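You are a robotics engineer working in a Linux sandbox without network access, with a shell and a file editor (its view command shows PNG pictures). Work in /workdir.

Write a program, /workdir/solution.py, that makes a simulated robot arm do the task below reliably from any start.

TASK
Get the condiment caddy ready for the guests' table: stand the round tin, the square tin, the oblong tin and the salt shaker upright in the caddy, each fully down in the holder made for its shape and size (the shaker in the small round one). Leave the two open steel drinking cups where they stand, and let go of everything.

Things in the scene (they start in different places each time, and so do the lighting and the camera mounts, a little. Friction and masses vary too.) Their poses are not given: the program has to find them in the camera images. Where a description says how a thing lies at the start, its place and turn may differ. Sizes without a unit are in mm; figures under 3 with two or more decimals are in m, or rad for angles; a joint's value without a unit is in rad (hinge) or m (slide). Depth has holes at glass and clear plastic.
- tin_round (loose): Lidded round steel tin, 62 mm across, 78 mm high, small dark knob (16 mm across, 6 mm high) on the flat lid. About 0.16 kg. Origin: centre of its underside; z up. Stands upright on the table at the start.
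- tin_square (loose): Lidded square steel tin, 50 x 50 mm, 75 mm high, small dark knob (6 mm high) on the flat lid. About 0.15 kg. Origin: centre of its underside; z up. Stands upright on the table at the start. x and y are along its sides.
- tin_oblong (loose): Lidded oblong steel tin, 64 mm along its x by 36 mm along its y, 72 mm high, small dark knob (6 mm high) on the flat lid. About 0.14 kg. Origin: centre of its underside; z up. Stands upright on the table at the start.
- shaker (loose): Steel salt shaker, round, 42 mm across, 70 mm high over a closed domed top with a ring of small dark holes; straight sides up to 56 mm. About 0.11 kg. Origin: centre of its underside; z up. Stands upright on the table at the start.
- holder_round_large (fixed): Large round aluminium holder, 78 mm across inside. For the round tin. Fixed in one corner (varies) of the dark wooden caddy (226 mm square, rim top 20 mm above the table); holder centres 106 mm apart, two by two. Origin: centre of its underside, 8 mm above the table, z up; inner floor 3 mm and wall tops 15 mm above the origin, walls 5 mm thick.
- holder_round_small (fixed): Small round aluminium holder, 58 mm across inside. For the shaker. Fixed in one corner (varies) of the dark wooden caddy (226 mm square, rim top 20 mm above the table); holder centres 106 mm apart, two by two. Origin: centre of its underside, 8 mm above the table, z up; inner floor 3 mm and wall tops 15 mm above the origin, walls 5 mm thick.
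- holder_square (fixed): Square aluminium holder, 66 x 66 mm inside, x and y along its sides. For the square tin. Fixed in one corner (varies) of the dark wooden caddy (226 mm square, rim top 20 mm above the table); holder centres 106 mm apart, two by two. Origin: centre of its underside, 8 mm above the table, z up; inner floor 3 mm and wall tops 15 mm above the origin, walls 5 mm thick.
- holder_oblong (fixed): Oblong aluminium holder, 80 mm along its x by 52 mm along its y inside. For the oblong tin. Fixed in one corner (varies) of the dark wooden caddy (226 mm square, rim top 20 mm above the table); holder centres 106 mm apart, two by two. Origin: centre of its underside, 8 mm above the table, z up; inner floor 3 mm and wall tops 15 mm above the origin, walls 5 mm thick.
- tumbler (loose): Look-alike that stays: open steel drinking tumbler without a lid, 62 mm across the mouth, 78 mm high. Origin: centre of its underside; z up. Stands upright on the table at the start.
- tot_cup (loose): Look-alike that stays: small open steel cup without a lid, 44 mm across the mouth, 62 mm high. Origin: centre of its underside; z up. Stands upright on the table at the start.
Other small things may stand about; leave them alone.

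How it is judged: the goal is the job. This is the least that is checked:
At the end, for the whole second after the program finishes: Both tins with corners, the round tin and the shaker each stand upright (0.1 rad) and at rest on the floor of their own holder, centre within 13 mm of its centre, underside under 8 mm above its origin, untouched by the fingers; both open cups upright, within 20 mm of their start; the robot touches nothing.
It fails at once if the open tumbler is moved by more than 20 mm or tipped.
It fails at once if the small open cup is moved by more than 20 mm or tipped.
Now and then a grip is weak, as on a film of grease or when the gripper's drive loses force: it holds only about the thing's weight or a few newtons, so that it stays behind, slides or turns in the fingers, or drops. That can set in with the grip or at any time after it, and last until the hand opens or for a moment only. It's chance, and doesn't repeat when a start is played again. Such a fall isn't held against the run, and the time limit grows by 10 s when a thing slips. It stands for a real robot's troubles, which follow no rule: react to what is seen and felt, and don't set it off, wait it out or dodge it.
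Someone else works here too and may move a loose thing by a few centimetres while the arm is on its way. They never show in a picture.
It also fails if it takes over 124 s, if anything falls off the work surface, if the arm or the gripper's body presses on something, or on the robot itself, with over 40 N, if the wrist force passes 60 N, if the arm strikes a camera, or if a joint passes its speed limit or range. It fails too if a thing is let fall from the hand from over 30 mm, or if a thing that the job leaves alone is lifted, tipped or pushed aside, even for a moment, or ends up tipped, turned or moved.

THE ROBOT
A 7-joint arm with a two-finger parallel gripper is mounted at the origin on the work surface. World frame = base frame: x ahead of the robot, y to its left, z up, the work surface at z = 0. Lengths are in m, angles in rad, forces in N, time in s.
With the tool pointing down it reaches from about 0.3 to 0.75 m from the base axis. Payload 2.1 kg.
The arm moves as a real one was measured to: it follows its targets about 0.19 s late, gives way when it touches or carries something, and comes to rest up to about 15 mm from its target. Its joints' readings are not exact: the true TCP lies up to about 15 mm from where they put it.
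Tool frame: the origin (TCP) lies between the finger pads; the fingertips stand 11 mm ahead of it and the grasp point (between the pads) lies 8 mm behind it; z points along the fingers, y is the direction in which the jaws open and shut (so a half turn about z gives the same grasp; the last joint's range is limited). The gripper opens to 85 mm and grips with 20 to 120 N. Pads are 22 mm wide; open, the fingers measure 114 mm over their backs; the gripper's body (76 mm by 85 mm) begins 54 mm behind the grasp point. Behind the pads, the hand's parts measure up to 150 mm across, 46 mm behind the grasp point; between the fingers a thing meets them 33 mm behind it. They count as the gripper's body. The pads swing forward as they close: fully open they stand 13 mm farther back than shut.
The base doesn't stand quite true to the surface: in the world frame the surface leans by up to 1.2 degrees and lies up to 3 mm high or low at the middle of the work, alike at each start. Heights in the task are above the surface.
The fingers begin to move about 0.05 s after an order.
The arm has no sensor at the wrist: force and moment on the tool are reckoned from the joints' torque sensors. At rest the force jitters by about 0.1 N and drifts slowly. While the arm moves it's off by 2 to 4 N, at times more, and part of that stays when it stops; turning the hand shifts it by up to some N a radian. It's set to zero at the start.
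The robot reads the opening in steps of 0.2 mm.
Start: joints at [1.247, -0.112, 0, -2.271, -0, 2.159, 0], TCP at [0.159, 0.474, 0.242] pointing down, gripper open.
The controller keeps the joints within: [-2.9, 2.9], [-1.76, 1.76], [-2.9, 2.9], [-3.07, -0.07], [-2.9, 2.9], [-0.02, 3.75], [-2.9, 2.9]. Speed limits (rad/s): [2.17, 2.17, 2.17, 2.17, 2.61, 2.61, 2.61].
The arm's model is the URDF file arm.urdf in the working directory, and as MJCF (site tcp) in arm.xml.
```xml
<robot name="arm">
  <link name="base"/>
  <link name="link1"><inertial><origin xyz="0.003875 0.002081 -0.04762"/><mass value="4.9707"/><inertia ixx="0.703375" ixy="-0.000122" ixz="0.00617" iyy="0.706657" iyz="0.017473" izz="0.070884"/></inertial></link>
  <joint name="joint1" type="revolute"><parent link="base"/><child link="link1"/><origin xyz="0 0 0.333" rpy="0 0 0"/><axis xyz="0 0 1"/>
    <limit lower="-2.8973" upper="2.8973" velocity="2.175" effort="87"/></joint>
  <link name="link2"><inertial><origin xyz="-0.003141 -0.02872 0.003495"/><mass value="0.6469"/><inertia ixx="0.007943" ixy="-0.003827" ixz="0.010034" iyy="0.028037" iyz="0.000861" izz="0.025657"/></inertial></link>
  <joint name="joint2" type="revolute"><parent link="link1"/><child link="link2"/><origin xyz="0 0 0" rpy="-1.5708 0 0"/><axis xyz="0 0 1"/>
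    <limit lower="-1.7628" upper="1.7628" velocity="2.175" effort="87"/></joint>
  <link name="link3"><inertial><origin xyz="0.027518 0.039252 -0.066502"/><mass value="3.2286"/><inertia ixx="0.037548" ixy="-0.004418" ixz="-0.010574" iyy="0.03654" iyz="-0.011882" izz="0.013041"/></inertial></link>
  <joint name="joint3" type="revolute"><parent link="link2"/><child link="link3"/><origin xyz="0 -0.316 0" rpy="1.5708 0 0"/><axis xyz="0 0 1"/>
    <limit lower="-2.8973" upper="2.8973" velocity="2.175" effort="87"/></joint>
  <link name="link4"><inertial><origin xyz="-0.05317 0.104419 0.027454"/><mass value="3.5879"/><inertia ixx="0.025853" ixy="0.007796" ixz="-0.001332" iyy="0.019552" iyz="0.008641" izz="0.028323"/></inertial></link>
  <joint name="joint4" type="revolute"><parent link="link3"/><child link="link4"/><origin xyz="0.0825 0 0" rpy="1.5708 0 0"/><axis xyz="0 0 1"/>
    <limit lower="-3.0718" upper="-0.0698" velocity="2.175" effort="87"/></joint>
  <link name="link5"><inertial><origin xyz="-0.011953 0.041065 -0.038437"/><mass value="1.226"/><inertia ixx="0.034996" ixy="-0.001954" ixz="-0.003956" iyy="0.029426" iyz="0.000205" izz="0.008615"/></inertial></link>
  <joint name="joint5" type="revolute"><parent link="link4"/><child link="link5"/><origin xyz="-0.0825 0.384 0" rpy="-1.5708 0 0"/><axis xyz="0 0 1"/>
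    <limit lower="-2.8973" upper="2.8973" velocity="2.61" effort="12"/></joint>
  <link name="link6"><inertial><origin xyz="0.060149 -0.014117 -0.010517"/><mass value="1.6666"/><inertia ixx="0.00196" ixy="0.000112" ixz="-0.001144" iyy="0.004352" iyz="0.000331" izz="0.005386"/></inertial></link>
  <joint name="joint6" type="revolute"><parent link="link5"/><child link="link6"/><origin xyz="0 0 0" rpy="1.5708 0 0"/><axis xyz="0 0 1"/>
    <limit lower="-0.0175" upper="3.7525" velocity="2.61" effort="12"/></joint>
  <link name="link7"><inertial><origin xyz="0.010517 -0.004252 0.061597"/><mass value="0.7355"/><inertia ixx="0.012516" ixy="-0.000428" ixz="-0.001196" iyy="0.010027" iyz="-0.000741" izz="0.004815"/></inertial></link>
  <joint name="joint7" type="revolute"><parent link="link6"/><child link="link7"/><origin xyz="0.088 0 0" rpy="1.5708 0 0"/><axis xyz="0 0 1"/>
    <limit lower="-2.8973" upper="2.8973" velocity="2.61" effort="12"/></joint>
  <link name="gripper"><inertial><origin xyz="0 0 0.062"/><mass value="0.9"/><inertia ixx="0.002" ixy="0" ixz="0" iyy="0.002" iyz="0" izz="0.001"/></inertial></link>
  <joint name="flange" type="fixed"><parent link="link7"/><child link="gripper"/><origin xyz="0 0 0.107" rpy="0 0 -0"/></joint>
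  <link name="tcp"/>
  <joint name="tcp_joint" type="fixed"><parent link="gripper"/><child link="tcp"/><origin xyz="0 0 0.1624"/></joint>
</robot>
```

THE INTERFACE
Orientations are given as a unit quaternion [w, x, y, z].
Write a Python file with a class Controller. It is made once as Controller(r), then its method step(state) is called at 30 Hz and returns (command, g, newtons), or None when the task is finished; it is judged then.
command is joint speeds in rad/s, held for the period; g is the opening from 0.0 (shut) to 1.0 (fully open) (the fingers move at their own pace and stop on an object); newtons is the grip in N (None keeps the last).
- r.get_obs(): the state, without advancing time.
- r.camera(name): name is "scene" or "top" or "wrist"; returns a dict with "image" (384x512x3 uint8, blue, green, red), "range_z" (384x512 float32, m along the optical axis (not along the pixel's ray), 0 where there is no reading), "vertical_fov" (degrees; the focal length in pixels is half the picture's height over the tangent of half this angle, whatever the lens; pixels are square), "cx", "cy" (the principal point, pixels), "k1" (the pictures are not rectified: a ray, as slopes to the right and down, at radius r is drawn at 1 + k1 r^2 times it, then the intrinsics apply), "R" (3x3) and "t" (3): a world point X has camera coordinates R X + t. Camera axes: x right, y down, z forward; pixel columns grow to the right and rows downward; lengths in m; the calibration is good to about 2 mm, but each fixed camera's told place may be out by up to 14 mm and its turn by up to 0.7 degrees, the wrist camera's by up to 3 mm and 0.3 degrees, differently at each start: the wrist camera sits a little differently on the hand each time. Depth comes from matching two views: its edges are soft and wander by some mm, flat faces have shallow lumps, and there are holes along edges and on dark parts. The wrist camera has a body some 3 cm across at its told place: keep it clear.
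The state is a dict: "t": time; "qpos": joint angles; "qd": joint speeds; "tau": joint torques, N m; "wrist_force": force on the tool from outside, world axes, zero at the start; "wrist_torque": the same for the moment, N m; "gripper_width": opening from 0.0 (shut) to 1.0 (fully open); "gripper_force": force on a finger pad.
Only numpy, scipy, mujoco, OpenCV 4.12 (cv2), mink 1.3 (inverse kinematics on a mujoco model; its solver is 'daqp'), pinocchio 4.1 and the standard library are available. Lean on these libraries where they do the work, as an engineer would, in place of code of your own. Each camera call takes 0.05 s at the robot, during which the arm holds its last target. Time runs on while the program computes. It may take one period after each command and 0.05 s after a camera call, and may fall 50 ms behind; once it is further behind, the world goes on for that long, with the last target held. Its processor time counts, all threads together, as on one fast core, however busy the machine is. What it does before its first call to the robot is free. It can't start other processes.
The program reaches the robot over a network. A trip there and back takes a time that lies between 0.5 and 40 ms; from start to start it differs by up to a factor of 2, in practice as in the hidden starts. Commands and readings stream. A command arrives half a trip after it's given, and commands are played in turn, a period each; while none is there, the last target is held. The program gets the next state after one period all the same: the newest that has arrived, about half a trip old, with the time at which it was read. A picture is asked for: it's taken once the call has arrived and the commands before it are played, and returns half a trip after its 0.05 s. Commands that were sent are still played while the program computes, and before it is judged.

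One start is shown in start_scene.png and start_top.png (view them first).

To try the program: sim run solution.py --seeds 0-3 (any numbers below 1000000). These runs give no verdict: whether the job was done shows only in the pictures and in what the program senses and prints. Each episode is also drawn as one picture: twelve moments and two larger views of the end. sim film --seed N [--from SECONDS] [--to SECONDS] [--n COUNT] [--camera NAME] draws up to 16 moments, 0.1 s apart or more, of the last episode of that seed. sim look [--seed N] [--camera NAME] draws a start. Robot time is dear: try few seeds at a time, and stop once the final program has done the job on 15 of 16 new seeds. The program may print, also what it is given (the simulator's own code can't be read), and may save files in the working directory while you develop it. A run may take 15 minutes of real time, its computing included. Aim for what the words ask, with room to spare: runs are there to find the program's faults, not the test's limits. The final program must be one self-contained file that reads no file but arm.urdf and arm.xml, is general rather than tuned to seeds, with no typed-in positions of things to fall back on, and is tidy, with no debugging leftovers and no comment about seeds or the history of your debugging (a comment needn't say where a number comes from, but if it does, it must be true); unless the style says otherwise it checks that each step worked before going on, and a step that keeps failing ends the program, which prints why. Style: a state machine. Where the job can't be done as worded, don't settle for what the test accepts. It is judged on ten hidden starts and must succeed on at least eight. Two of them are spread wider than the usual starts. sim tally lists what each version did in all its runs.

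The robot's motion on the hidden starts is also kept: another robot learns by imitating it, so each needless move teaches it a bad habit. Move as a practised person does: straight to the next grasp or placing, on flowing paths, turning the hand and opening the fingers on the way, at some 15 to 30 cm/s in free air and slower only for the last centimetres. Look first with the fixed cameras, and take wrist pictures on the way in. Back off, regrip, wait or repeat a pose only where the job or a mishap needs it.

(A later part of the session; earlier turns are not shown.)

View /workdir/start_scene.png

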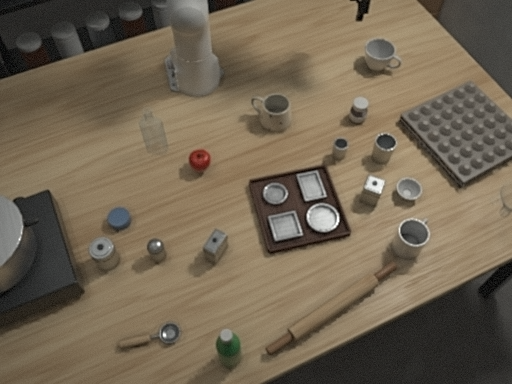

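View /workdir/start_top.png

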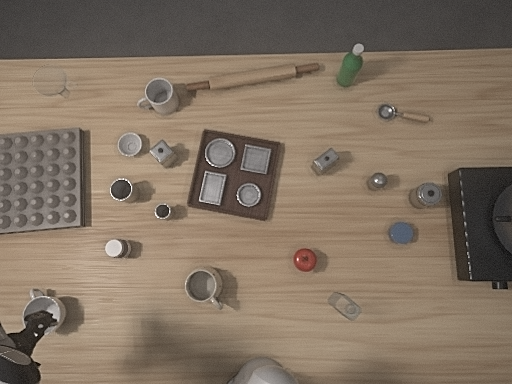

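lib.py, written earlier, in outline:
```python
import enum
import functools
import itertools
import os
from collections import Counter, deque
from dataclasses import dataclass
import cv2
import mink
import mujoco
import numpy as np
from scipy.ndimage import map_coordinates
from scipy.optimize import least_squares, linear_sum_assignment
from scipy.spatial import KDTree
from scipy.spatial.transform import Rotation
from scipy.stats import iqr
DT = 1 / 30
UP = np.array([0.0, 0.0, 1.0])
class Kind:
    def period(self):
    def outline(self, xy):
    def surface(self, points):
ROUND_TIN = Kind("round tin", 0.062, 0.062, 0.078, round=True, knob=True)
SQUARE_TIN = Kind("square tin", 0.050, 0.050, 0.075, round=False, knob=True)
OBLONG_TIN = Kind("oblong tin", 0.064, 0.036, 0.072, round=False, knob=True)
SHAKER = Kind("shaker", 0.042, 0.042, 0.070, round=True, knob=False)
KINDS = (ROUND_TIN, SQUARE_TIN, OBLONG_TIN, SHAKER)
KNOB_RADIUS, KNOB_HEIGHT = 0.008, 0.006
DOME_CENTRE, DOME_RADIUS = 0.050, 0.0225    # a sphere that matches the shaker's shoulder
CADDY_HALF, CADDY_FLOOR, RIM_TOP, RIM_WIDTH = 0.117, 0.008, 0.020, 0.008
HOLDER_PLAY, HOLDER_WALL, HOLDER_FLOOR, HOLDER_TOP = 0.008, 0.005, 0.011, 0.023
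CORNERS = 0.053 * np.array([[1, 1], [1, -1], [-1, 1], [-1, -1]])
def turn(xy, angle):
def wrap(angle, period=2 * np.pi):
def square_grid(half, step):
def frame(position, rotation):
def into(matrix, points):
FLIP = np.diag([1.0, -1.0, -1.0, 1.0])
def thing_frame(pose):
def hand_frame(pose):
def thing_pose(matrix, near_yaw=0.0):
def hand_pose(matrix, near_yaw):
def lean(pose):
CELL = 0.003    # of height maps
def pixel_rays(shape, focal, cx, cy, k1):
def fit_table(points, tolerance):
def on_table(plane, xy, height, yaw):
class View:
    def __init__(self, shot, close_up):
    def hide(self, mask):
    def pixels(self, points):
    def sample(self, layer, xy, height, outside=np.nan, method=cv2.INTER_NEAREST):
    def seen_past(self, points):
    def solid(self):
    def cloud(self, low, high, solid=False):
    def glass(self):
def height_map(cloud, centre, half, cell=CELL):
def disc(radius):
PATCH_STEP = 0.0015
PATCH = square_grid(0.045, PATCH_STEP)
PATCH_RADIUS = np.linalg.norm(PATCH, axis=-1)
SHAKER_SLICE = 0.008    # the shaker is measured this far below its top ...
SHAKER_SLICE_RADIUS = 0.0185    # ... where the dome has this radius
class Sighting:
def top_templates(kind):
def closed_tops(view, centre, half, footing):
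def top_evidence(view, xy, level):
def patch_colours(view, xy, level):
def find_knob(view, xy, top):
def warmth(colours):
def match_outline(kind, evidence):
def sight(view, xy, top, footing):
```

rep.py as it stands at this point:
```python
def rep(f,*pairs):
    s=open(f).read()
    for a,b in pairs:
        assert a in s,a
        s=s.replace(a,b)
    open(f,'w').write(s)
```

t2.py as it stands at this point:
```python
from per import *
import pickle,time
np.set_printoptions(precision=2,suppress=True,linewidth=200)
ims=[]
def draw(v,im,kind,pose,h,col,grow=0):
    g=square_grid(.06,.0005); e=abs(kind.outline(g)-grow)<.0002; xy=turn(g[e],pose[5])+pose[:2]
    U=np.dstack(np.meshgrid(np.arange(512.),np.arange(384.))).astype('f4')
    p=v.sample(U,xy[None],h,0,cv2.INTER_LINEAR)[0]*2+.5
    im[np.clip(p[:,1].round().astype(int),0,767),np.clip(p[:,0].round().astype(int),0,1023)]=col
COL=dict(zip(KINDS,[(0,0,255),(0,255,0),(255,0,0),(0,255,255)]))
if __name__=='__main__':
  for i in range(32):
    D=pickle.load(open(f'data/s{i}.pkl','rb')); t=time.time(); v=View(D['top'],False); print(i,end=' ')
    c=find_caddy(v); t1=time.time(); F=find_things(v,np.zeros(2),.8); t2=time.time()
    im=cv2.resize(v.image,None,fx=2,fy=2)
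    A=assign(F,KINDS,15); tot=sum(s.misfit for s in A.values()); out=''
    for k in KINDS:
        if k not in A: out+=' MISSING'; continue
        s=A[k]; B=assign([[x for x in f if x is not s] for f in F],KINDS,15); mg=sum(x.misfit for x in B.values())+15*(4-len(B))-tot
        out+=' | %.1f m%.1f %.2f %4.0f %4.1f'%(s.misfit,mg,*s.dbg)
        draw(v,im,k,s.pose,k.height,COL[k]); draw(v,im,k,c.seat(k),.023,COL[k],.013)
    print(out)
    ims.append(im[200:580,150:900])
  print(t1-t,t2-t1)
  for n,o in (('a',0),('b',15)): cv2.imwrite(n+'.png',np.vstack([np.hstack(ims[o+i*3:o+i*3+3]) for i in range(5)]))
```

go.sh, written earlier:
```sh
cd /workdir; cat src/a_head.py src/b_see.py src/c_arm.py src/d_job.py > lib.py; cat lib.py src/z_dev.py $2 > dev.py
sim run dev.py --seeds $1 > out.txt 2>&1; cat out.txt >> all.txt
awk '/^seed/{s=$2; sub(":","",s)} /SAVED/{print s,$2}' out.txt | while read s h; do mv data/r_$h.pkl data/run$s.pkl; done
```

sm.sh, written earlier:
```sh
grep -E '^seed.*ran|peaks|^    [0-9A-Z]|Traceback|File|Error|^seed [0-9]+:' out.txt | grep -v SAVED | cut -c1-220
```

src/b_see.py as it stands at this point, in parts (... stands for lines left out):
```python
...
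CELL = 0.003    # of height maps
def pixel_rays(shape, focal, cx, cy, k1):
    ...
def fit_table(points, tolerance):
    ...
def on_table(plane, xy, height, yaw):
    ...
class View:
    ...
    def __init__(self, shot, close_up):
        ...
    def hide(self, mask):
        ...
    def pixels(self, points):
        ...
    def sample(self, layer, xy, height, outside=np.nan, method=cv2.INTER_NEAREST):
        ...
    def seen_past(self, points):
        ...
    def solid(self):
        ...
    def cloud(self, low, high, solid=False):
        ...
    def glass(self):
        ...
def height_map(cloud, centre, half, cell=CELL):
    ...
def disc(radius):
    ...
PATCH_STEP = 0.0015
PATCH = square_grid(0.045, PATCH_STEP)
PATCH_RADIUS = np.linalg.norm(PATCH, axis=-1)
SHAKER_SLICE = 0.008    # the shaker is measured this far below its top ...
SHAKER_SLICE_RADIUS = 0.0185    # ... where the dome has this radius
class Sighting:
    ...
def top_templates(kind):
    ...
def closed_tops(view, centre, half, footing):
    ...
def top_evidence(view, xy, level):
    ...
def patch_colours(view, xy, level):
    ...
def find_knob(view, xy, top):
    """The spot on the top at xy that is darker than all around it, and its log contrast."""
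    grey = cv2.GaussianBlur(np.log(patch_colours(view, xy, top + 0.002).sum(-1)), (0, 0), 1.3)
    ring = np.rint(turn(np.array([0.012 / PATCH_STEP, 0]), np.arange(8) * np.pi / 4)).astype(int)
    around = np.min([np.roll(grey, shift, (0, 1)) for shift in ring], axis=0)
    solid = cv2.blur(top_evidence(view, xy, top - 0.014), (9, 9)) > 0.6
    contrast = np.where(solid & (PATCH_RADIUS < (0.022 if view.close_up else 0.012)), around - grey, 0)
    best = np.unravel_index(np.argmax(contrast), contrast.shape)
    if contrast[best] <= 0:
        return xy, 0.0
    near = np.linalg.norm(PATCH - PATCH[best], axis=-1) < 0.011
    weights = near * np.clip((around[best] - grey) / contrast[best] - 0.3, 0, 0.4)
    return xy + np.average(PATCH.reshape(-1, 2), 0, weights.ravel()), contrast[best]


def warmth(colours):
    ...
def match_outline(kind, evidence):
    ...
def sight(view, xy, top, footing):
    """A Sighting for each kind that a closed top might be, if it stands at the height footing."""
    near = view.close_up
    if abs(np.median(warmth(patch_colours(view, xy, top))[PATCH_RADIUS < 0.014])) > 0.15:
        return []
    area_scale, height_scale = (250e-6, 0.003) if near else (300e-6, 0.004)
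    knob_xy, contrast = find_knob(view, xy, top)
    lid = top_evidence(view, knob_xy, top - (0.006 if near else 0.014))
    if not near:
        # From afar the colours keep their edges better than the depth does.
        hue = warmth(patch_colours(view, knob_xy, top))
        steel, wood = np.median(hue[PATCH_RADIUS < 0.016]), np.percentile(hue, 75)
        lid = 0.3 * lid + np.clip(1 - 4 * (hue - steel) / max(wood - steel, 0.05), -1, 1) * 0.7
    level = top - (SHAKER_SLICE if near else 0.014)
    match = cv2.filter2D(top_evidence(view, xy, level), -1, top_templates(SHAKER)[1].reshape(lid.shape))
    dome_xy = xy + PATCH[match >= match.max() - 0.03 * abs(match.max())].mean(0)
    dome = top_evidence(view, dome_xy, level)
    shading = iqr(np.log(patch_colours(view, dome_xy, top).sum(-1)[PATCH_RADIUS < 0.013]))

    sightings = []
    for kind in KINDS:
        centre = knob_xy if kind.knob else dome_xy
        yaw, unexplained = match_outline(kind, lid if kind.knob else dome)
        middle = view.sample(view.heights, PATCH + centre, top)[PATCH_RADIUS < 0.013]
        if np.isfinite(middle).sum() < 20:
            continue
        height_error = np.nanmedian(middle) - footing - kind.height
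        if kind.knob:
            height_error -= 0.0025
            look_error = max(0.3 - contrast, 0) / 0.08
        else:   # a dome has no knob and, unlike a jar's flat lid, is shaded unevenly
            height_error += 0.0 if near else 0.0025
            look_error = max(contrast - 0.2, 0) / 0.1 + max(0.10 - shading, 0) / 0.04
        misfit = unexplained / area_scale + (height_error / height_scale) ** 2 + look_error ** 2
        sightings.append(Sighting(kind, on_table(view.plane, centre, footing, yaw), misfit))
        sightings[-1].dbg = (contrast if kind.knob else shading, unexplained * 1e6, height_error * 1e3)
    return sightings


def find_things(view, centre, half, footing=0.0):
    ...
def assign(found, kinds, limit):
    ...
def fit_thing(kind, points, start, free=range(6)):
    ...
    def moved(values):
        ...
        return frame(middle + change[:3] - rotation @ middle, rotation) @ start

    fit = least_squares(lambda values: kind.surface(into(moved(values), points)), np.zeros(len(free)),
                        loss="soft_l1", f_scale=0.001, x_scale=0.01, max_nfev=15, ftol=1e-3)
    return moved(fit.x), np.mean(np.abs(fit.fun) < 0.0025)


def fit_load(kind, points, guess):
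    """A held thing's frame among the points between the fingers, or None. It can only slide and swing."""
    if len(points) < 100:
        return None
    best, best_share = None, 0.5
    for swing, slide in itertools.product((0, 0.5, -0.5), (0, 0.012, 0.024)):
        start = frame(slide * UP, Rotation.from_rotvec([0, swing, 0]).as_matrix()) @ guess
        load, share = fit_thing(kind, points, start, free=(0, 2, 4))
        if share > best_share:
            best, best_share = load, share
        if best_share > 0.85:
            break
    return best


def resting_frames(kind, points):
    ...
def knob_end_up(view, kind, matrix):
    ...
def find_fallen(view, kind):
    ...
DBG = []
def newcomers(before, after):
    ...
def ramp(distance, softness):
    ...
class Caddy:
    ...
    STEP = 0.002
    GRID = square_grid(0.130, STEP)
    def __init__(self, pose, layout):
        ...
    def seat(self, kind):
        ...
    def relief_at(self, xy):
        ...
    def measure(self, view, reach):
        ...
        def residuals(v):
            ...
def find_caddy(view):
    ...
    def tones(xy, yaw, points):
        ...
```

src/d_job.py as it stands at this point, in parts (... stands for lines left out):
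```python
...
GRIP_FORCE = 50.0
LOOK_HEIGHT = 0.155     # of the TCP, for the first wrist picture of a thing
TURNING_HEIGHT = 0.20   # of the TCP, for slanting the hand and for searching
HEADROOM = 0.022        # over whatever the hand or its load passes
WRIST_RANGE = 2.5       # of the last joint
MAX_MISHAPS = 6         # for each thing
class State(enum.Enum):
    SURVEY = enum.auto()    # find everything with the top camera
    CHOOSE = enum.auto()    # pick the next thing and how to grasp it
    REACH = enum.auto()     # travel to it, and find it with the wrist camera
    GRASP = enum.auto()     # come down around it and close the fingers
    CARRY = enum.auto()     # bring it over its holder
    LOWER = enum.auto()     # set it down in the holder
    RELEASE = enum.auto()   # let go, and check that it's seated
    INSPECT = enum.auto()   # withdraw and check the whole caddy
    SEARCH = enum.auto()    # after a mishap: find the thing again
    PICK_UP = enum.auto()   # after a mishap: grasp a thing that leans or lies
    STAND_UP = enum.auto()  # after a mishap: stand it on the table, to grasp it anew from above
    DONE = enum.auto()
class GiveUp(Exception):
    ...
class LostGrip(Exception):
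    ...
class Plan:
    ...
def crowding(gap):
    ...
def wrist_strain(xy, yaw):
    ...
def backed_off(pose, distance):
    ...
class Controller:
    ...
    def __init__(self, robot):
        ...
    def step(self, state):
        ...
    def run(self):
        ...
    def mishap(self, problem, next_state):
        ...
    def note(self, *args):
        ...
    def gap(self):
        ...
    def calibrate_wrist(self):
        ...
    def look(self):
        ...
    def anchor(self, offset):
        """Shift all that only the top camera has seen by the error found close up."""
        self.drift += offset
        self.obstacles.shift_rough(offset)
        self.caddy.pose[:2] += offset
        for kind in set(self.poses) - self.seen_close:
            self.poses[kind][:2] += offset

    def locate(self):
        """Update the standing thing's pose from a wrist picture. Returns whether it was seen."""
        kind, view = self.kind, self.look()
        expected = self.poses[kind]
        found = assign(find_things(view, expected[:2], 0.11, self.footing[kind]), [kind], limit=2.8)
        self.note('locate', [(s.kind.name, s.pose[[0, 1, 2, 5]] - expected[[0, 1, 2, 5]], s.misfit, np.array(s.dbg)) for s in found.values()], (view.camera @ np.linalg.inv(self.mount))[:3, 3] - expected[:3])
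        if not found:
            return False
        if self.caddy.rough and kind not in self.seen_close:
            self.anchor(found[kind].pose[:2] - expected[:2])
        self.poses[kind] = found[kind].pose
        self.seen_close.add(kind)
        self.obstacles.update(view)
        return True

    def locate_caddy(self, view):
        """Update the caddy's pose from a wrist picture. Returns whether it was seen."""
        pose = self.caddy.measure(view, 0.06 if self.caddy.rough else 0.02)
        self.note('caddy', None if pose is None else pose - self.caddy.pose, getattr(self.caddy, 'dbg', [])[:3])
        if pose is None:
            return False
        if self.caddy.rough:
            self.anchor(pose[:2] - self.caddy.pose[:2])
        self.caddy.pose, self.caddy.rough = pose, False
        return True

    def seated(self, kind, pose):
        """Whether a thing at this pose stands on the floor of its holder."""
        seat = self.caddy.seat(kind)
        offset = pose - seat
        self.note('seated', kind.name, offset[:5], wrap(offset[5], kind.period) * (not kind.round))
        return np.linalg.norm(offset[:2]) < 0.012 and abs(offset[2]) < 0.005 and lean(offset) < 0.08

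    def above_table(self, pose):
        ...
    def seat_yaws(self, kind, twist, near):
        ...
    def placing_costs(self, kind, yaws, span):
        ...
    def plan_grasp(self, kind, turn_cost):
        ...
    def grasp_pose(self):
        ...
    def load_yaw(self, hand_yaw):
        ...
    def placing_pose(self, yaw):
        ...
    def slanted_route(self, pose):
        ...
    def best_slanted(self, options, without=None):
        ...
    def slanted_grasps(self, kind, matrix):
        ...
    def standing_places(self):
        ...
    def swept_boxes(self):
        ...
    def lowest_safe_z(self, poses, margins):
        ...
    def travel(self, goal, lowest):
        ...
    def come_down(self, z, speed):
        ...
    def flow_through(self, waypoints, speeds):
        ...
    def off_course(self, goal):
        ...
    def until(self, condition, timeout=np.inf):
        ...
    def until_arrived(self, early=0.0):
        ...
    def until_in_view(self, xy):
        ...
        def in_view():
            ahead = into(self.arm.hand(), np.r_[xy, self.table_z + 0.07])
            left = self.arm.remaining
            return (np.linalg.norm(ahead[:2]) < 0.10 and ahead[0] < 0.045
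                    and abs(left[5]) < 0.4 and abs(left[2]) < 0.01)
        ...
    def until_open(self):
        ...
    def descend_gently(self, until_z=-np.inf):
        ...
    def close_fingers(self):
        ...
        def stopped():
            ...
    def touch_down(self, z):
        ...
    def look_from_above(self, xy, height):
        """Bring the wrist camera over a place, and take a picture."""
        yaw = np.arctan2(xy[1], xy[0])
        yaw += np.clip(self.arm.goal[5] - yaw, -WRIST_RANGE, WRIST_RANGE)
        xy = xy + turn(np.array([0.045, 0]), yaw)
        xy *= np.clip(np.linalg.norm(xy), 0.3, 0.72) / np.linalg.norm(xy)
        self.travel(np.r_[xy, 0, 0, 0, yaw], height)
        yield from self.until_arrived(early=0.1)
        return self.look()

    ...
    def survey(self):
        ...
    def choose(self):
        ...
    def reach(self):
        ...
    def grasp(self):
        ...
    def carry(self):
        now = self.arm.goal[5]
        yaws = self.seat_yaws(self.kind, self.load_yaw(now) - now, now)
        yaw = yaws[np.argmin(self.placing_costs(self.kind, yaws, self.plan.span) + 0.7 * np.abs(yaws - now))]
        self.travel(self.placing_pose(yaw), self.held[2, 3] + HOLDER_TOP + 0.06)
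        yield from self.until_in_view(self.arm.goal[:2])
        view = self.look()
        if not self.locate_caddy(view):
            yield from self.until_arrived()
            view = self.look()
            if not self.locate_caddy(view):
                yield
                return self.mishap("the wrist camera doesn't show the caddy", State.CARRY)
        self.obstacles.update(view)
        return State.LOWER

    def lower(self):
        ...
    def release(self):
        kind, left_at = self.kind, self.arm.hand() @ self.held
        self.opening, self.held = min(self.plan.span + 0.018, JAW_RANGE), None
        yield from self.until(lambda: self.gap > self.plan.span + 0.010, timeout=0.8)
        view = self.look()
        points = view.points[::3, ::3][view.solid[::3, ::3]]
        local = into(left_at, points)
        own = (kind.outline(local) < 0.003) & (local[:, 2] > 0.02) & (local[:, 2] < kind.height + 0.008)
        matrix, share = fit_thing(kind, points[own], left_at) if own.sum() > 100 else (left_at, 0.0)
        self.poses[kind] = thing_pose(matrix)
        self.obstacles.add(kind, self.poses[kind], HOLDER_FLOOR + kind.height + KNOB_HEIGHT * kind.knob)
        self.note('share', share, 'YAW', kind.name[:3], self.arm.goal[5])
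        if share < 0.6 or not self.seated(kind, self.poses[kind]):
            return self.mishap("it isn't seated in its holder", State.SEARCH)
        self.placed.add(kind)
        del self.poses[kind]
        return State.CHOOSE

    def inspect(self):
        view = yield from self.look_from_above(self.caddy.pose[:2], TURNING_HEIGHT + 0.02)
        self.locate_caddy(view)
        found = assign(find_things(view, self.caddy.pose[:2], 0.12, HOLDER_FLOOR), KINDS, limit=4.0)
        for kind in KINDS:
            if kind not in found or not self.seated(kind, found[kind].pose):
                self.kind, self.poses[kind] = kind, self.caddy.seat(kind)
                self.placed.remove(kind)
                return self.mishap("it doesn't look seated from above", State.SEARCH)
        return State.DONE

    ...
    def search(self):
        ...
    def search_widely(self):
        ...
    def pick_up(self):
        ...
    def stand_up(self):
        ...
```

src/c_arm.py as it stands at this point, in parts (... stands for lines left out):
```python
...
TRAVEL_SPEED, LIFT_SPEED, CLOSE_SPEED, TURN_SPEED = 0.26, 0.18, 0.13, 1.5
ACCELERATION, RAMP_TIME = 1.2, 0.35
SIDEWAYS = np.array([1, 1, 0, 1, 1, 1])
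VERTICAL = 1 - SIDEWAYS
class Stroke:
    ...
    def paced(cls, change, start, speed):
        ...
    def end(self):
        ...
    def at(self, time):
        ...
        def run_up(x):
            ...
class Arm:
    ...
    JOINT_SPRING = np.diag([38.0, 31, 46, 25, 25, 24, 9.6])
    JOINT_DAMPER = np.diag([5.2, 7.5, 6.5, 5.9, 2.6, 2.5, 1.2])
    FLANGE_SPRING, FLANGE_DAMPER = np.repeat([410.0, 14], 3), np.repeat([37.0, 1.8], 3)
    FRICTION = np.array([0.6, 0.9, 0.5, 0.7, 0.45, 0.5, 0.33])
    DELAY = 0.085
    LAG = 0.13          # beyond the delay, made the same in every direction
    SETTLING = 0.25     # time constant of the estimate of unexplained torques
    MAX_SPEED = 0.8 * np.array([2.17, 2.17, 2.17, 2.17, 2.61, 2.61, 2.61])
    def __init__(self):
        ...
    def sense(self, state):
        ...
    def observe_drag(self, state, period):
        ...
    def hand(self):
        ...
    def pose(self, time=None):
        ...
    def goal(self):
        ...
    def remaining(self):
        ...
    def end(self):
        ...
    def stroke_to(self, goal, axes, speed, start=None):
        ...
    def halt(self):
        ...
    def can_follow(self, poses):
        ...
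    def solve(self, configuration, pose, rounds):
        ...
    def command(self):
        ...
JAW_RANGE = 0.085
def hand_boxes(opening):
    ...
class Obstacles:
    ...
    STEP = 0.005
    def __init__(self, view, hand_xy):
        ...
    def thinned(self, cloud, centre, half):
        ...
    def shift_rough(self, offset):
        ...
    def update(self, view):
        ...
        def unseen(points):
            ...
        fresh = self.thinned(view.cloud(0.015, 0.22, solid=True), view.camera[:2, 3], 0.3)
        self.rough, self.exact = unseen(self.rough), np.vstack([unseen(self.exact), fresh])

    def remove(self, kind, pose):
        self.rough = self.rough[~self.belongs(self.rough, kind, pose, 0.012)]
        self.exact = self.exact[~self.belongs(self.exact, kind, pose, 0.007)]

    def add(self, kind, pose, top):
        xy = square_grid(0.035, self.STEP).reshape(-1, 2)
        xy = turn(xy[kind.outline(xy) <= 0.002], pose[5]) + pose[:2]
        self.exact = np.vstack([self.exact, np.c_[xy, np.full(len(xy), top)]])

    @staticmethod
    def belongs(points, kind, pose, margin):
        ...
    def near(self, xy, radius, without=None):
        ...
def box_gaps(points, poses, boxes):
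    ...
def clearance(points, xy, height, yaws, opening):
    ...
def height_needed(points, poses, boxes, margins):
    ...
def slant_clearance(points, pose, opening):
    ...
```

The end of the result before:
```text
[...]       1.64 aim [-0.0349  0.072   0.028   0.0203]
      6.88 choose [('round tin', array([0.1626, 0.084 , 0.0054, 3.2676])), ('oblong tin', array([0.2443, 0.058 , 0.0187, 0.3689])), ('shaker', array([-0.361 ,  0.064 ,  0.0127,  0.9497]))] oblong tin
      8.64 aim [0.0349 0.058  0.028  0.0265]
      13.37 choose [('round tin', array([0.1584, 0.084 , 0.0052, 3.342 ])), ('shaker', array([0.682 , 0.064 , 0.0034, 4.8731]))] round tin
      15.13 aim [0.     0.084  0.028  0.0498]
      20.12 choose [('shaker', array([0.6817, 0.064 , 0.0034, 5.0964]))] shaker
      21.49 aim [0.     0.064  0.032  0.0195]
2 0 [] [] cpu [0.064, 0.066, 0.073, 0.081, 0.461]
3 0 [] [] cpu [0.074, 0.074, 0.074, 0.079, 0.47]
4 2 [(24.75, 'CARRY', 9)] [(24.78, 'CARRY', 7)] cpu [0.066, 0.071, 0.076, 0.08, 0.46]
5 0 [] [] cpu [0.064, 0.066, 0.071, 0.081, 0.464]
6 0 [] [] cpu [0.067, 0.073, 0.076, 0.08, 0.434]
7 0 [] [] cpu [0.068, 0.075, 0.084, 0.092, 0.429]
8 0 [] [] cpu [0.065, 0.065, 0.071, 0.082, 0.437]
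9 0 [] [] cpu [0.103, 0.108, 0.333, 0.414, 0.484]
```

```bash
cd /workdir; cat > rp.py <<'E'
from lib import *
import pickle,sys,k as K
np.set_printoptions(precision=4,suppress=True,linewidth=200,legacy='1.25')
class R:
    def camera(s,n): return s.p
def load(seed):
    log,pics=pickle.load(open(f'data/run{seed}.pkl','rb')); r=R(); c=Controller(r); c.arm.sense(log[0]); r.p=pics[1][3]; c.calibrate_wrist(); return log,pics,r,c
def at(seed,t):
    log,pics,r,c=load(seed); j=min(range(2,len(pics)),key=lambda j:abs(log[pics[j][1]]['t']-t)); r.p=pics[j][3]; return c,c.look(),pics,j
if __name__=='__main__':
  ims=[]
  for a in sys.argv[1:]:
    s,t,f=a.split(':'); c,v,pics,j=at(s,float(t)); hand=v.camera@np.linalg.inv(c.mount); print(a,hand[:3,3])
    for top in find_things(v,hand[:2,3],.16,float(f)):
        print('  ',[(x.kind.name[:3],x.pose[[0,1,5]],round(float(x.misfit),1),np.array(x.dbg,float)) for x in sorted(top,key=lambda x:x.misfit)[:2]])
    ims.append(v.image)
  ims+=[ims[0]*0]*(-len(ims)%3); cv2.imwrite('a.png',np.vstack([np.hstack(ims[i:i+3]) for i in range(0,len(ims),3)]))
E
python rp.py 9:28.06:.011 9:29.84:.011 5:23.68:0 5:24.41:0 7:22.98:0 5:16.65:0; awk '/^seed 7: ran/,/SAVED/' out.txt | grep -A4 ' 21.05 choose'
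```

View /workdir/a.png

```text
9:28.06:.011 [0.6865 0.0127 0.2268]
   [('sha', array([ 0.6211, -0.0835,  0.    ]), 16.3, array([  0.4257, 872.9351,  10.7177])), ('rou', array([ 0.6248, -0.0814,  0.    ]), 17.8, array([  0.    , 940.2956,  -0.0135]))]
   [('obl', array([ 0.7218, -0.0765,  0.1745]), 1.1, array([  0.4976, 187.8603,   1.8005])), ('squ', array([ 0.7218, -0.0765,  0.733 ]), 3.9, array([  0.4976, 934.9294,  -1.1995]))]
   [('sha', array([0.5998, 0.0113, 0.    ]), 0.3, array([ 0.2684, 67.2385, -0.2039])), ('obl', array([0.6033, 0.0148, 0.8727]), 21.7, array([   0.    , 1225.366 ,   -4.9816]))]
   [('squ', array([0.7059, 0.0283, 0.1745]), 1.1, array([  0.547 , 185.1253,   1.8405])), ('rou', array([0.7059, 0.0283, 0.    ]), 2.6, array([  0.547 , 623.159 ,  -1.1595]))]
9:29.84:.011 [0.6789 0.0123 0.23  ]
   [('rou', array([ 0.6161, -0.0912,  0.    ]), 13.8, array([  0.0108, 145.9168,   1.0314])), ('squ', array([ 0.6161, -0.0912,  0.2793]), 16.0, array([  0.0108, 287.6208,   4.0314]))]
   [('obl', array([ 0.7215, -0.0764,  0.1745]), 1.1, array([  0.5105, 184.093 ,   1.7583])), ('squ', array([ 0.7215, -0.0764,  0.5934]), 3.8, array([  0.5105, 909.1708,  -1.2418]))]
   [('sha', array([0.6   , 0.0115, 0.    ]), 0.3, array([ 0.2866, 64.1989, -0.1311])), ('obl', array([0.6025, 0.0135, 0.8727]), 21.5, array([   0.    , 1220.7296,   -4.8002]))]
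   [('squ', array([0.7059, 0.0285, 0.1745]), 1.2, array([  0.5435, 187.5716,   2.0276])), ('rou', array([0.7059, 0.0285, 0.    ]), 2.6, array([  0.5435, 626.9407,  -0.9724]))]
5:23.68:0 [0.5506 0.1371 0.16  ]
   [('rou', array([0.5505, 0.0215, 0.    ]), 9.3, array([  0.5671, 988.6888,   6.9146])), ('squ', array([0.5505, 0.0215, 0.3142]), 14.5, array([  0.5671, 889.3768,   9.9146]))]
   [('squ', array([0.5087, 0.2279, 1.0123]), 0.9, array([  0.5565, 227.8992,   0.0882])), ('rou', array([0.5087, 0.2279, 0.    ]), 3.5, array([  0.5565, 629.7013,  -2.9118]))]
5:24.41:0 [0.505  0.2278 0.1267]
   [('squ', array([0.5114, 0.2304, 1.0123]), 0.8, array([  0.6322, 201.0125,   0.2544])), ('rou', array([0.5114, 0.2304, 0.    ]), 3.4, array([  0.6322, 630.0316,  -2.7456]))]
7:22.98:0 [ 0.4559 -0.334   0.1609]
   [('squ', array([ 0.4227, -0.4327,  0.1396]), 0.9, array([  0.5959, 231.3031,  -0.2888])), ('rou', array([ 0.4227, -0.4327,  0.    ]), 3.7, array([  0.5959, 614.5663,  -3.2888]))]
5:16.65:0 [0.5617 0.36   0.1363]
   [('sha', array([0.5687, 0.3577, 0.    ]), 2.9, array([ 0.4164, 68.6605,  0.5137])), ('obl', array([0.5752, 0.3515, 2.4086]), 7.6, array([   0.3626, 1256.8239,   -4.8034]))]
   [('sha', array([0.4034, 0.4057, 0.    ]), 3.6, array([ 4.0566, 54.7822,  5.5293])), ('obl', array([0.4122, 0.4075, 0.5236]), 15.5, array([  0.    , 339.7234,   0.9416]))]
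      21.05 choose [('square tin', array([1.6755, 0.064 , 0.0179, 3.1607]))] square tin
      22.98 locate [('square tin', array([-0.012 , -0.0063,  0.0133,  0.0349]), 0.925867, array([  0.5938, 226.9716,  -0.4023], dtype=float32))] [0.0211 0.0924 0.169 ]
      22.98 aim [-1.5359  0.072   0.028   0.0103]
      24.18 locate [('square tin', array([-0.0068, -0.0009, -0.0019, -0.0349]), 2.0091243, array([  0.6894, 497.1646,  -0.4292], dtype=float32))] [0.0053 0.0011 0.135 ]
      24.98 close [ 0.0008  0.0006 -0.0003]
```

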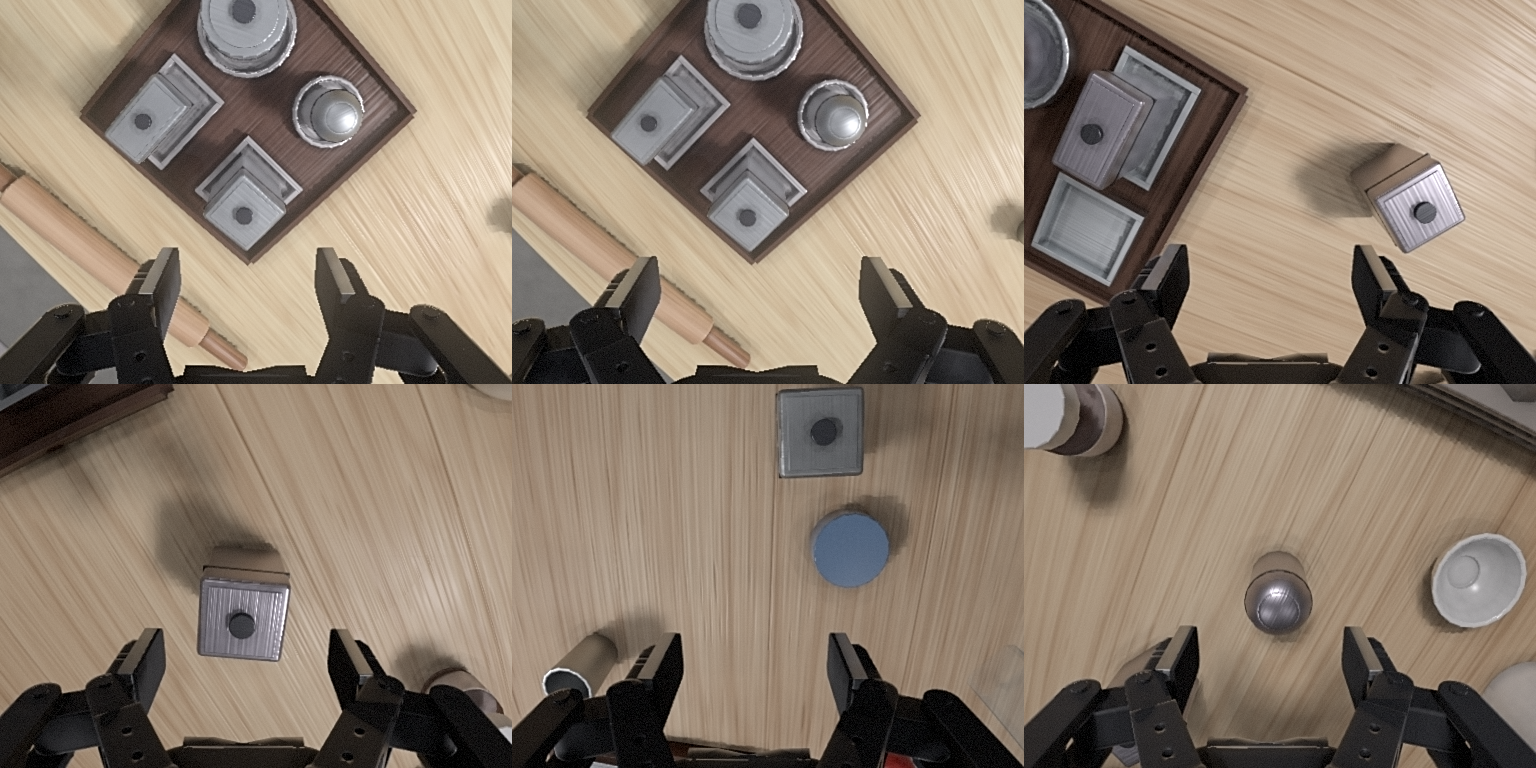

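```bash
cd /workdir; awk '/^seed 5: ran/,/SAVED/' out.txt | grep -A6 ' 21.84 choose'; python - <<'E'
from rp import *
c,v,pics,j=at(5,23.68)
for cen in ([.5,.23],[.503,.226],[.51,.232],[.52,.24]):
  for xy,top in closed_tops(v,np.array(cen),.11,0):
    k,con=find_knob(v,xy,top); ev=top_evidence(v,k,top-.006); y,T=top_templates(SQUARE_TIN); o=T@ev.ravel(); print(xy,top,k,y[o.argmax()],(o-o.max()).round()[22:38])
cv2.imwrite('a.png',cv2.resize((ev*127+127).astype('u1'),None,fx=8,fy=8,interpolation=0))
E
```

```text
      21.84 choose [('square tin', array([0.9774, 0.072 , 0.0167, 2.1024]))] square tin
      23.68 locate [('square tin', array([-0.0069, -0.0046, -0.0018,  0.1745]), 2.7603571, array([  0.5564, 690.0711,  -0.0256], dtype=float32))] [ 0.0353 -0.0912  0.1552]
      23.68 aim [0.1745 0.072  0.028  0.0177]
      24.31 locate [('square tin', array([ 0.0032,  0.0062,  0.0023, -0.1396]), 0.73482245, array([  0.6387, 182.534 ,   0.2054], dtype=float32))] [-0.0028  0.0051  0.1361]
    24.4 s, square tin: it has moved
      24.41 aim [-0.1396  0.072   0.028   0.05  ]
      24.41 locate [('square tin', array([-0.0002,  0.0005,  0.0001,  0.    ]), 0.8006999, array([  0.6439, 197.1315,   0.331 ], dtype=float32))] [-0.0065 -0.0021  0.1215]
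[0.5114 0.2336] 0.07748375087976456 [0.5084 0.2235] 1.1868238913561442 [-12.  -8.  -4.  -2.  -2.  -2.  -3.  -4.  -3.  -3.  -2.  -1.   0.  -1.  -5.  -9.]
[0.5111 0.2337] 0.07751370221376419 [0.5086 0.2279] 1.0122909661567112 [ -94.  -79.  -61.  -45.  -29.  -15.   -5.    0.   -2.   -8.  -19.  -33.  -49.  -68.  -87. -105.]
[0.5118 0.233 ] 0.07754480838775635 [0.5084 0.2236] 1.1868238913561442 [-11.  -7.  -3.  -0.  -0.  -1.  -1.  -2.  -2.  -1.  -1.  -0.   0.  -1.  -4.  -9.]
[0.5117 0.2338] 0.07742620259523392 [0.5085 0.2236] 1.1868238913561442 [-12.  -8.  -4.  -2.  -2.  -3.  -3.  -4.  -4.  -3.  -2.  -1.   0.  -1.  -5.  -9.]
```

```bash
cd /workdir; python - <<'E'
from rep import rep
rep('src/b_see.py',('''    near = np.linalg.norm(PATCH - PATCH[best], axis=-1) < 0.011
    weights = near * np.clip((around[best] - grey) / contrast[best] - 0.3, 0, 0.4)
    return xy + np.average(PATCH.reshape(-1, 2), 0, weights.ravel()), contrast[best]
''','''    centre = PATCH[best]
    for _ in range(4):
        radius = np.hypot(PATCH[..., 0] - centre[0], PATCH[..., 1] - centre[1])
        knob, lid = np.median(grey[radius < 0.006]), np.median(grey[np.abs(radius - 0.013) < 0.002])
        darkness = np.clip((lid - grey[radius < 0.0115]) / max(lid - knob, 0.05) - 0.3, 1e-6, 0.4)
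        centre = np.average(PATCH[radius < 0.0115], 0, darkness)
    return xy + centre, contrast[best]
'''),("(250e-6, 0.003) if near","(250e-6, 0.0022) if near"),
("look_error = max(contrast - 0.2, 0) / 0.1 + max(0.10 - shading, 0) / 0.04","look_error = max(0.10 - shading, 0) / 0.04 + (0 if near else max(contrast - 0.2, 0) / 0.1)"),
("height_error -= 0.0025","height_error -= 0.002 if kind is OBLONG_TIN else 0.0025"))
s=open('src/b_see.py').read().replace("0.002 if kind is OBLONG_TIN else 0.0025","0.0023"); open('src/b_see.py','w').write(s)
rep('src/d_job.py',
('''        if self.caddy.rough and kind not in self.seen_close:
            self.anchor(found[kind].pose[:2] - expected[:2])
        self.poses[kind] = found[kind].pose
        self.seen_close.add(kind)
        self.obstacles.update(view)
''','''        self.obstacles.remove(kind, self.above_table(expected))
        if kind not in self.seen_close:
            self.anchor(found[kind].pose[:2] - expected[:2])
        self.poses[kind] = found[kind].pose
        self.seen_close.add(kind)
        self.obstacles.update(view)
        self.obstacles.add(kind, self.poses[kind], self.footing[kind])
'''),
("        self.caddy.pose[:2] += offset\n","        if self.caddy.rough:\n            self.caddy.pose[:2] += offset\n"),
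("and ahead[0] < 0.045","and -0.06 < ahead[0] < 0.045"),
("self.obstacles.add(kind, self.poses[kind], HOLDER_FLOOR + kind.height + KNOB_HEIGHT * kind.knob)","self.obstacles.add(kind, self.poses[kind], HOLDER_FLOOR)"),
("turn(np.array([0.045, 0]), yaw)","turn(np.array([0.036, 0]), yaw)"),
('''        view = self.look()
        points = view.points[::3, ::3][view.solid[::3, ::3]]
        local = into(left_at, points)
        own = (kind.outline(local) < 0.003) & (local[:, 2] > 0.02) & (local[:, 2] < kind.height + 0.008)
        matrix, share = fit_thing(kind, points[own], left_at) if own.sum() > 100 else (left_at, 0.0)
''','''        matrix, share = refit(self.look(), kind, left_at, 0.003)
'''),
('''        view = yield from self.look_from_above(self.caddy.pose[:2], TURNING_HEIGHT + 0.02)
        self.locate_caddy(view)
        found = assign(find_things(view, self.caddy.pose[:2], 0.12, HOLDER_FLOOR), KINDS, limit=4.0)
        for kind in KINDS:
            if kind not in found or not self.seated(kind, found[kind].pose):
''','''        view = yield from self.look_from_above(self.caddy.pose[:2], TURNING_HEIGHT + 0.04)
        self.locate_caddy(view)
        for kind in KINDS:
            matrix, share = refit(view, kind, thing_frame(self.caddy.seat(kind)), 0.012)
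            self.note('ishare', share)
            if share < 0.6 or not self.seated(kind, thing_pose(matrix)):
'''),
('''        view = self.look()
        points = view.points[::2, ::2][view.solid[::2, ::2] & (view.heights[::2, ::2] > 0.012)]
        points = points[kind.surface(into(matrix, points)) < 0.012]
        seen, share = fit_thing(kind, points, matrix) if len(points) > 200 else (matrix, 0.0)
''','''        seen, share = refit(self.look(), kind, matrix, 0.012)
'''),
)
rep('src/c_arm.py',("def add(self, kind, pose, top):","def add(self, kind, pose, footing):"),("np.full(len(xy), top)","np.full(len(xy), footing + kind.height + 0.003)"),("kind.outline(xy) <= 0.002","kind.outline(xy) <= 0.001"))
rep('src/b_see.py',('''def fit_load(''','''def refit(view, kind, matrix, margin):
    """fit_thing to what a wrist picture shows within a margin of where the thing should be."""
    thin = np.s_[::2, ::2]
    points = view.points[thin][view.solid[thin]]
    points = points[points[:, 2] > points[:, :2] @ view.plane[:2] + view.plane[2] + 0.026]
    points = points[kind.surface(into(matrix, points)) < margin]
    return fit_thing(kind, points, matrix) if len(points) > 150 else (matrix, 0.0)


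def fit_load('''))
E
cat src/a_head.py src/b_see.py src/c_arm.py src/d_job.py > lib.py; cp lib.py per.py; python t2.py | cut -d'|' -f2-5 | awk '{print $2,$8,$14,$20}' | tr '\n' ';'
cat > chk.py <<'E'
from rp import *
M={k:[] for k in KINDS}
for seed in sys.argv[1:]:
    log,pics,r,c=load(seed)
    for n,i,st,p,held,kind in pics[2:]:
        if st in('REACH','GRASP'):
            r.p=p; v=c.look(); k=[k for k in KINDS if k.name==kind][0]; hand=v.camera@np.linalg.inv(c.mount)
            for sh in ([0,0],[.001,.002]):
                f=assign(find_things(v,hand[:2,3]+sh,.13),[k],9)
                if k in f: M[k].append((f[k].misfit,*f[k].dbg))
                else: print('miss',seed,kind,log[i]['t'])
        if st=='INSPECT':
            r.p=p; v=c.look(); c.caddy=find_caddy(View(pics[0][3],False)); c.caddy.pose=c.caddy.measure(v,.06)
            o=[]
            for k in KINDS:
                m,sh=refit(v,k,thing_frame(c.caddy.seat(k)),.012); e=thing_pose(m)-c.caddy.seat(k); o.append(np.r_[e[:3]*1e3,lean(e)*100,sh].round(1))
            print(seed,*o)
for k in KINDS: print(k.name,np.min(M[k],0),np.median(M[k],0),np.max(M[k],0))
E
python chk.py 0 1 2 3 4 5 6 7 8 9
```

```text
m2.5 m2.5 m4.4 m10.5;m3.5 m2.3 m2.3 m4.9;m2.4 m1.6 m1.6 m6.6;m2.3 m2.3 m3.5 m7.7;m2.0 m2.0 m2.9 m11.5;m2.0 m2.0 m2.7 m1.4;m2.9 m2.9 m4.9 m9.4;m1.9 m1.9 m3.6 m5.7;m3.6 m3.6 m3.6 m3.8;m3.0 m3.0 m3.2 m9.1;m2.0 m2.0 m4.3 m6.1;m2.5 m2.5 m4.1 m6.1;m1.9 m1.9 m4.8 m8.4;m3.2 m3.0 m3.0 m8.4;m4.1 m2.0 m2.0 m8.8;m3.0 m3.0 m3.9 m12.0;m1.2 m1.2 m3.8 m7.5;m3.0 m3.0 m3.2 m8.8;m1.1 m1.1 m5.2 m8.5;m5.1 m2.6 m2.6 m7.1;m2.0 m2.0 m4.6 m7.1;m2.8 m2.8 m4.5 m8.7;m2.5 m2.5 m2.5 m1.9;m2.0 m2.0 m3.6 m5.1;m2.6 m2.4 m2.4 m7.4;m3.2 m3.2 m4.1 m3.3;m2.8 m2.8 m4.6 m4.1;m2.3 m2.3 m3.7 m0.5;m2.4 m2.4 m3.7 m8.6;m2.6 m2.6 m3.6 m7.7;m2.6 m2.6 m3.5 m9.2;m3.2 m3.2 m3.2 m4.2;0.06843852996826172   ;0 [ 1.9 -3.2  0.6  0.9  1. ] [ 4.4 -4.5  2.7  0.9  1. ] [ 4.4 -2.4  2.4  0.2  1. ] [ 0.4 -6.6  0.   5.8  1. ]
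1 [ 1.3 -2.4  1.   0.1  1. ] [ 0.1 -2.3  2.3  1.1  1. ] [ 0.1 -0.2  2.3  1.1  1. ] [ 1.4 -3.4 -0.1  2.1  1. ]
miss 2 square tin 8.0583
miss 2 square tin 8.0583
2 [ 1.9 -1.6  1.2  0.9  1. ] [-0.2 -3.5  2.7  1.4  1. ] [ 1.8 -4.2  3.   0.7  1. ] [ 4.8 -3.   0.2  2.9  1. ]
3 [ 2.4 -2.7  0.7  0.5  1. ] [ 2.2 -1.6  2.4  0.7  1. ] [ 1.  -2.5  2.2  1.3  1. ] [ 0.6 -3.5 -0.3  0.5  1. ]
4 [ 1.1 -1.8  0.   0.4  1. ] [ 1.2 -0.7  2.   0.7  1. ] [ 3.7 -2.6  2.2  0.4  1. ] [ 1.1 -2.7 -0.4  1.9  1. ]
5 [ 0.8 -2.7  1.7  2.4  1. ] [ 4.3 -0.7  3.2  0.5  1. ] [ 0.7 -1.9  3.2  0.4  1. ] [ 0.6 -2.2  0.7  2.4  1. ]
miss 6 shaker 7.9333
miss 6 shaker 7.9333
6 [ 3.3 -2.5  1.2  0.6  1. ] [ 0.2 -3.7  3.   0.7  1. ] [ 0.7 -3.6  2.7  0.3  1. ] [ 3.  -2.1  0.3  1.7  1. ]
7 [ 1.9 -1.6  1.4  1.2  1. ] [ 3.5 -2.9  2.8  0.6  1. ] [ 1.5 -3.4  2.9  1.3  1. ] [ 0.  -4.5  0.   5.1  1. ]
8 [ 3.3 -2.1  0.9  0.4  1. ] [ 2.3 -2.   2.6  1.2  1. ] [ 2.1 -2.2  2.5  1.1  1. ] [ 1.4 -0.9 -0.4  1.4  1. ]
9 [-0.6 -3.3  1.7  2.2  1. ] [ 4.2 -1.5  2.9  0.2  1. ] [ 3.7 -5.   3.   5.2  1. ] [ 2.5 -5.5  0.2  4.1  1. ]
9 [ 0.5 -4.1  1.9  1.4  1. ] [ 3.6 -1.4  2.9  0.6  1. ] [ 3.8 -4.7  3.   1.9  1. ] [ 2.  -4.9  0.1  3.1  1. ]
9 [ 0.3 -3.5  1.9  1.2  1. ] [ 4.4 -0.8  2.8  1.2  1. ] [ 4.  -3.7  2.9  1.2  1. ] [ 3.4 -5.1  0.3  4.6  1. ]
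round tin [  0.5889   0.408  105.8904   0.1421] [  0.8246   0.6163 182.3993   0.7144] [  1.7834   0.9197 429.0373   1.434 ]
square tin [  0.5283   0.3714 115.9935  -0.6227] [  0.7865   0.6124 183.2627  -0.2034] [  1.3226   0.8266 330.312    0.4679]
oblong tin [ 0.4293  0.3091 93.2195 -0.9209] [  0.7515   0.5897 178.8723  -0.5056] [  1.308    0.8305 301.9057   0.1814]
shaker [ 0.2406  0.1999 60.1463 -0.739 ] [ 0.3062  0.3401 70.5427 -0.2366] [ 0.4027  0.4664 83.2283  0.5137]
```

```bash
cd /workdir; python - <<'E'
from rep import rep
rep('src/d_job.py',("abs(offset[2]) < 0.005 and lean(offset) < 0.08","-0.005 < offset[2] < 0.007 and lean(offset) < 0.11"))
E
cat > src/y_lay.py <<'E'

_Dev = Controller
class Controller(_Dev):
    done = None
    def carry(s):
        if s.done is None:
            s.rng = np.random.default_rng(int(abs(s.pics[0][3]['t'][0]) * 1e9)); s.done = set(); s.todo = [KINDS[i] for i in s.rng.permutation(4)[:2]]
        if s.kind in s.todo and s.kind not in s.done:
            s.done.add(s.kind); a = s.arm; g = a.goal
            spots = square_grid(.3, .02).reshape(-1, 2) + g[:2]; spots = spots[(np.abs(np.linalg.norm(spots, axis=1) - .53) < .1) & (abs(spots[:, 1]) < .4)]
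            room, _ = KDTree(s.obstacles.near(g[:2], .7)[:, :2]).query(spots); xy = spots[np.argmax(np.minimum(room, .1) - .1 * np.linalg.norm(spots - g[:2], axis=1))]
            d = s.rng.uniform(0, 6.28)
            s.travel(np.r_[xy, 0, 0, 0, g[5]], .17); yield from s.until_arrived(.3)
            a.stroke_to(np.r_[xy, s.table_z + .075, .72 * np.cos(g[5] + 1.57) * np.sign(d - 3.14), .72 * np.sin(g[5] + 1.57) * np.sign(d - 3.14), g[5]], 1, .1); yield from s.until_arrived()
            print('TEST lay', s.kind.name); s.opening = JAW_RANGE
            for _ in range(20): yield
            p = a.goal; a.stroke_to(np.r_[p[:2], .15, 0, 0, p[5]], VERTICAL, .2); a.stroke_to(np.r_[p[:2], .15, 0, 0, p[5]], SIDEWAYS, .2, a.clock + .4)
            for _ in range(35): yield
            s.poses[s.kind][:2] = xy; s.held = None
            return s.mishap('test', State.SEARCH)
        return (yield from super().carry())
E
bash go.sh 10-13 src/y_lay.py; bash sm.sh
```

```text
seed 10: ran (56.5 s, 1.9 s of it while the program computed)
  peaks (forces smoothed over 0.04 s; joint_speed as a share of its limit): {'wrist_N': 14.63, 'joint_speed': 0.72}
    TEST lay round tin
    22.9 s, round tin: test
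    TEST lay oblong tin
    50.4 s, oblong tin: test
    51.2 s, oblong tin: the hand can't get at it as it lies
    52.0 s, oblong tin: the hand can't get at it as it lies
    52.7 s, oblong tin: the hand can't get at it as it lies
    53.6 s, oblong tin: the hand can't get at it as it lies
    54.4 s, oblong tin: the hand can't get at it as it lies
    55.1 s, oblong tin: the hand can't get at it as it lies
    Giving up in state PICK_UP: too many mishaps with the oblong tin.
seed 11: ran (24.77 s, 0.9 s of it while the program computed)
  peaks (forces smoothed over 0.04 s; joint_speed as a share of its limit): {'wrist_N': 5.93, 'joint_speed': 0.8}
    TEST lay round tin
    7.6 s, round tin: test
    20.5 s, round tin: the hand can't get at it as it lies
    21.0 s, round tin: the hand can't get at it as it lies
    21.6 s, round tin: the hand can't get at it as it lies
    22.2 s, round tin: the hand can't get at it as it lies
    22.9 s, round tin: the hand can't get at it as it lies
    23.4 s, round tin: the hand can't get at it as it lies
    Giving up in state PICK_UP: too many mishaps with the round tin.
seed 12: ran (16.46 s, 1.1 s of it while the program computed)
  peaks (forces smoothed over 0.04 s; joint_speed as a share of its limit): {'wrist_N': 8.36, 'joint_speed': 0.8}
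    TEST lay oblong tin
    7.7 s, oblong tin: test
    8.6 s, oblong tin: the hand can't get at it as it lies
    9.4 s, oblong tin: the hand can't get at it as it lies
    Giving up in state STAND_UP: there's no place to stand the oblong tin up.
seed 13: ran (19.79 s, 1.12 s of it while the program computed)
  peaks (forces smoothed over 0.04 s; joint_speed as a share of its limit): {'wrist_N': 11.01, 'joint_speed': 0.6}; upsets: ['tin_round was moved 32 mm at 5.2 s']
    TEST lay round tin
    14.2 s, round tin: test
    14.9 s, round tin: the hand can't get at it as it lies
    15.6 s, round tin: the hand can't get at it as it lies
    16.3 s, round tin: the hand can't get at it as it lies
    17.1 s, round tin: the hand can't get at it as it lies
    17.8 s, round tin: the hand can't get at it as it lies
    18.5 s, round tin: the hand can't get at it as it lies
    Giving up in state PICK_UP: too many mishaps with the round tin.
```

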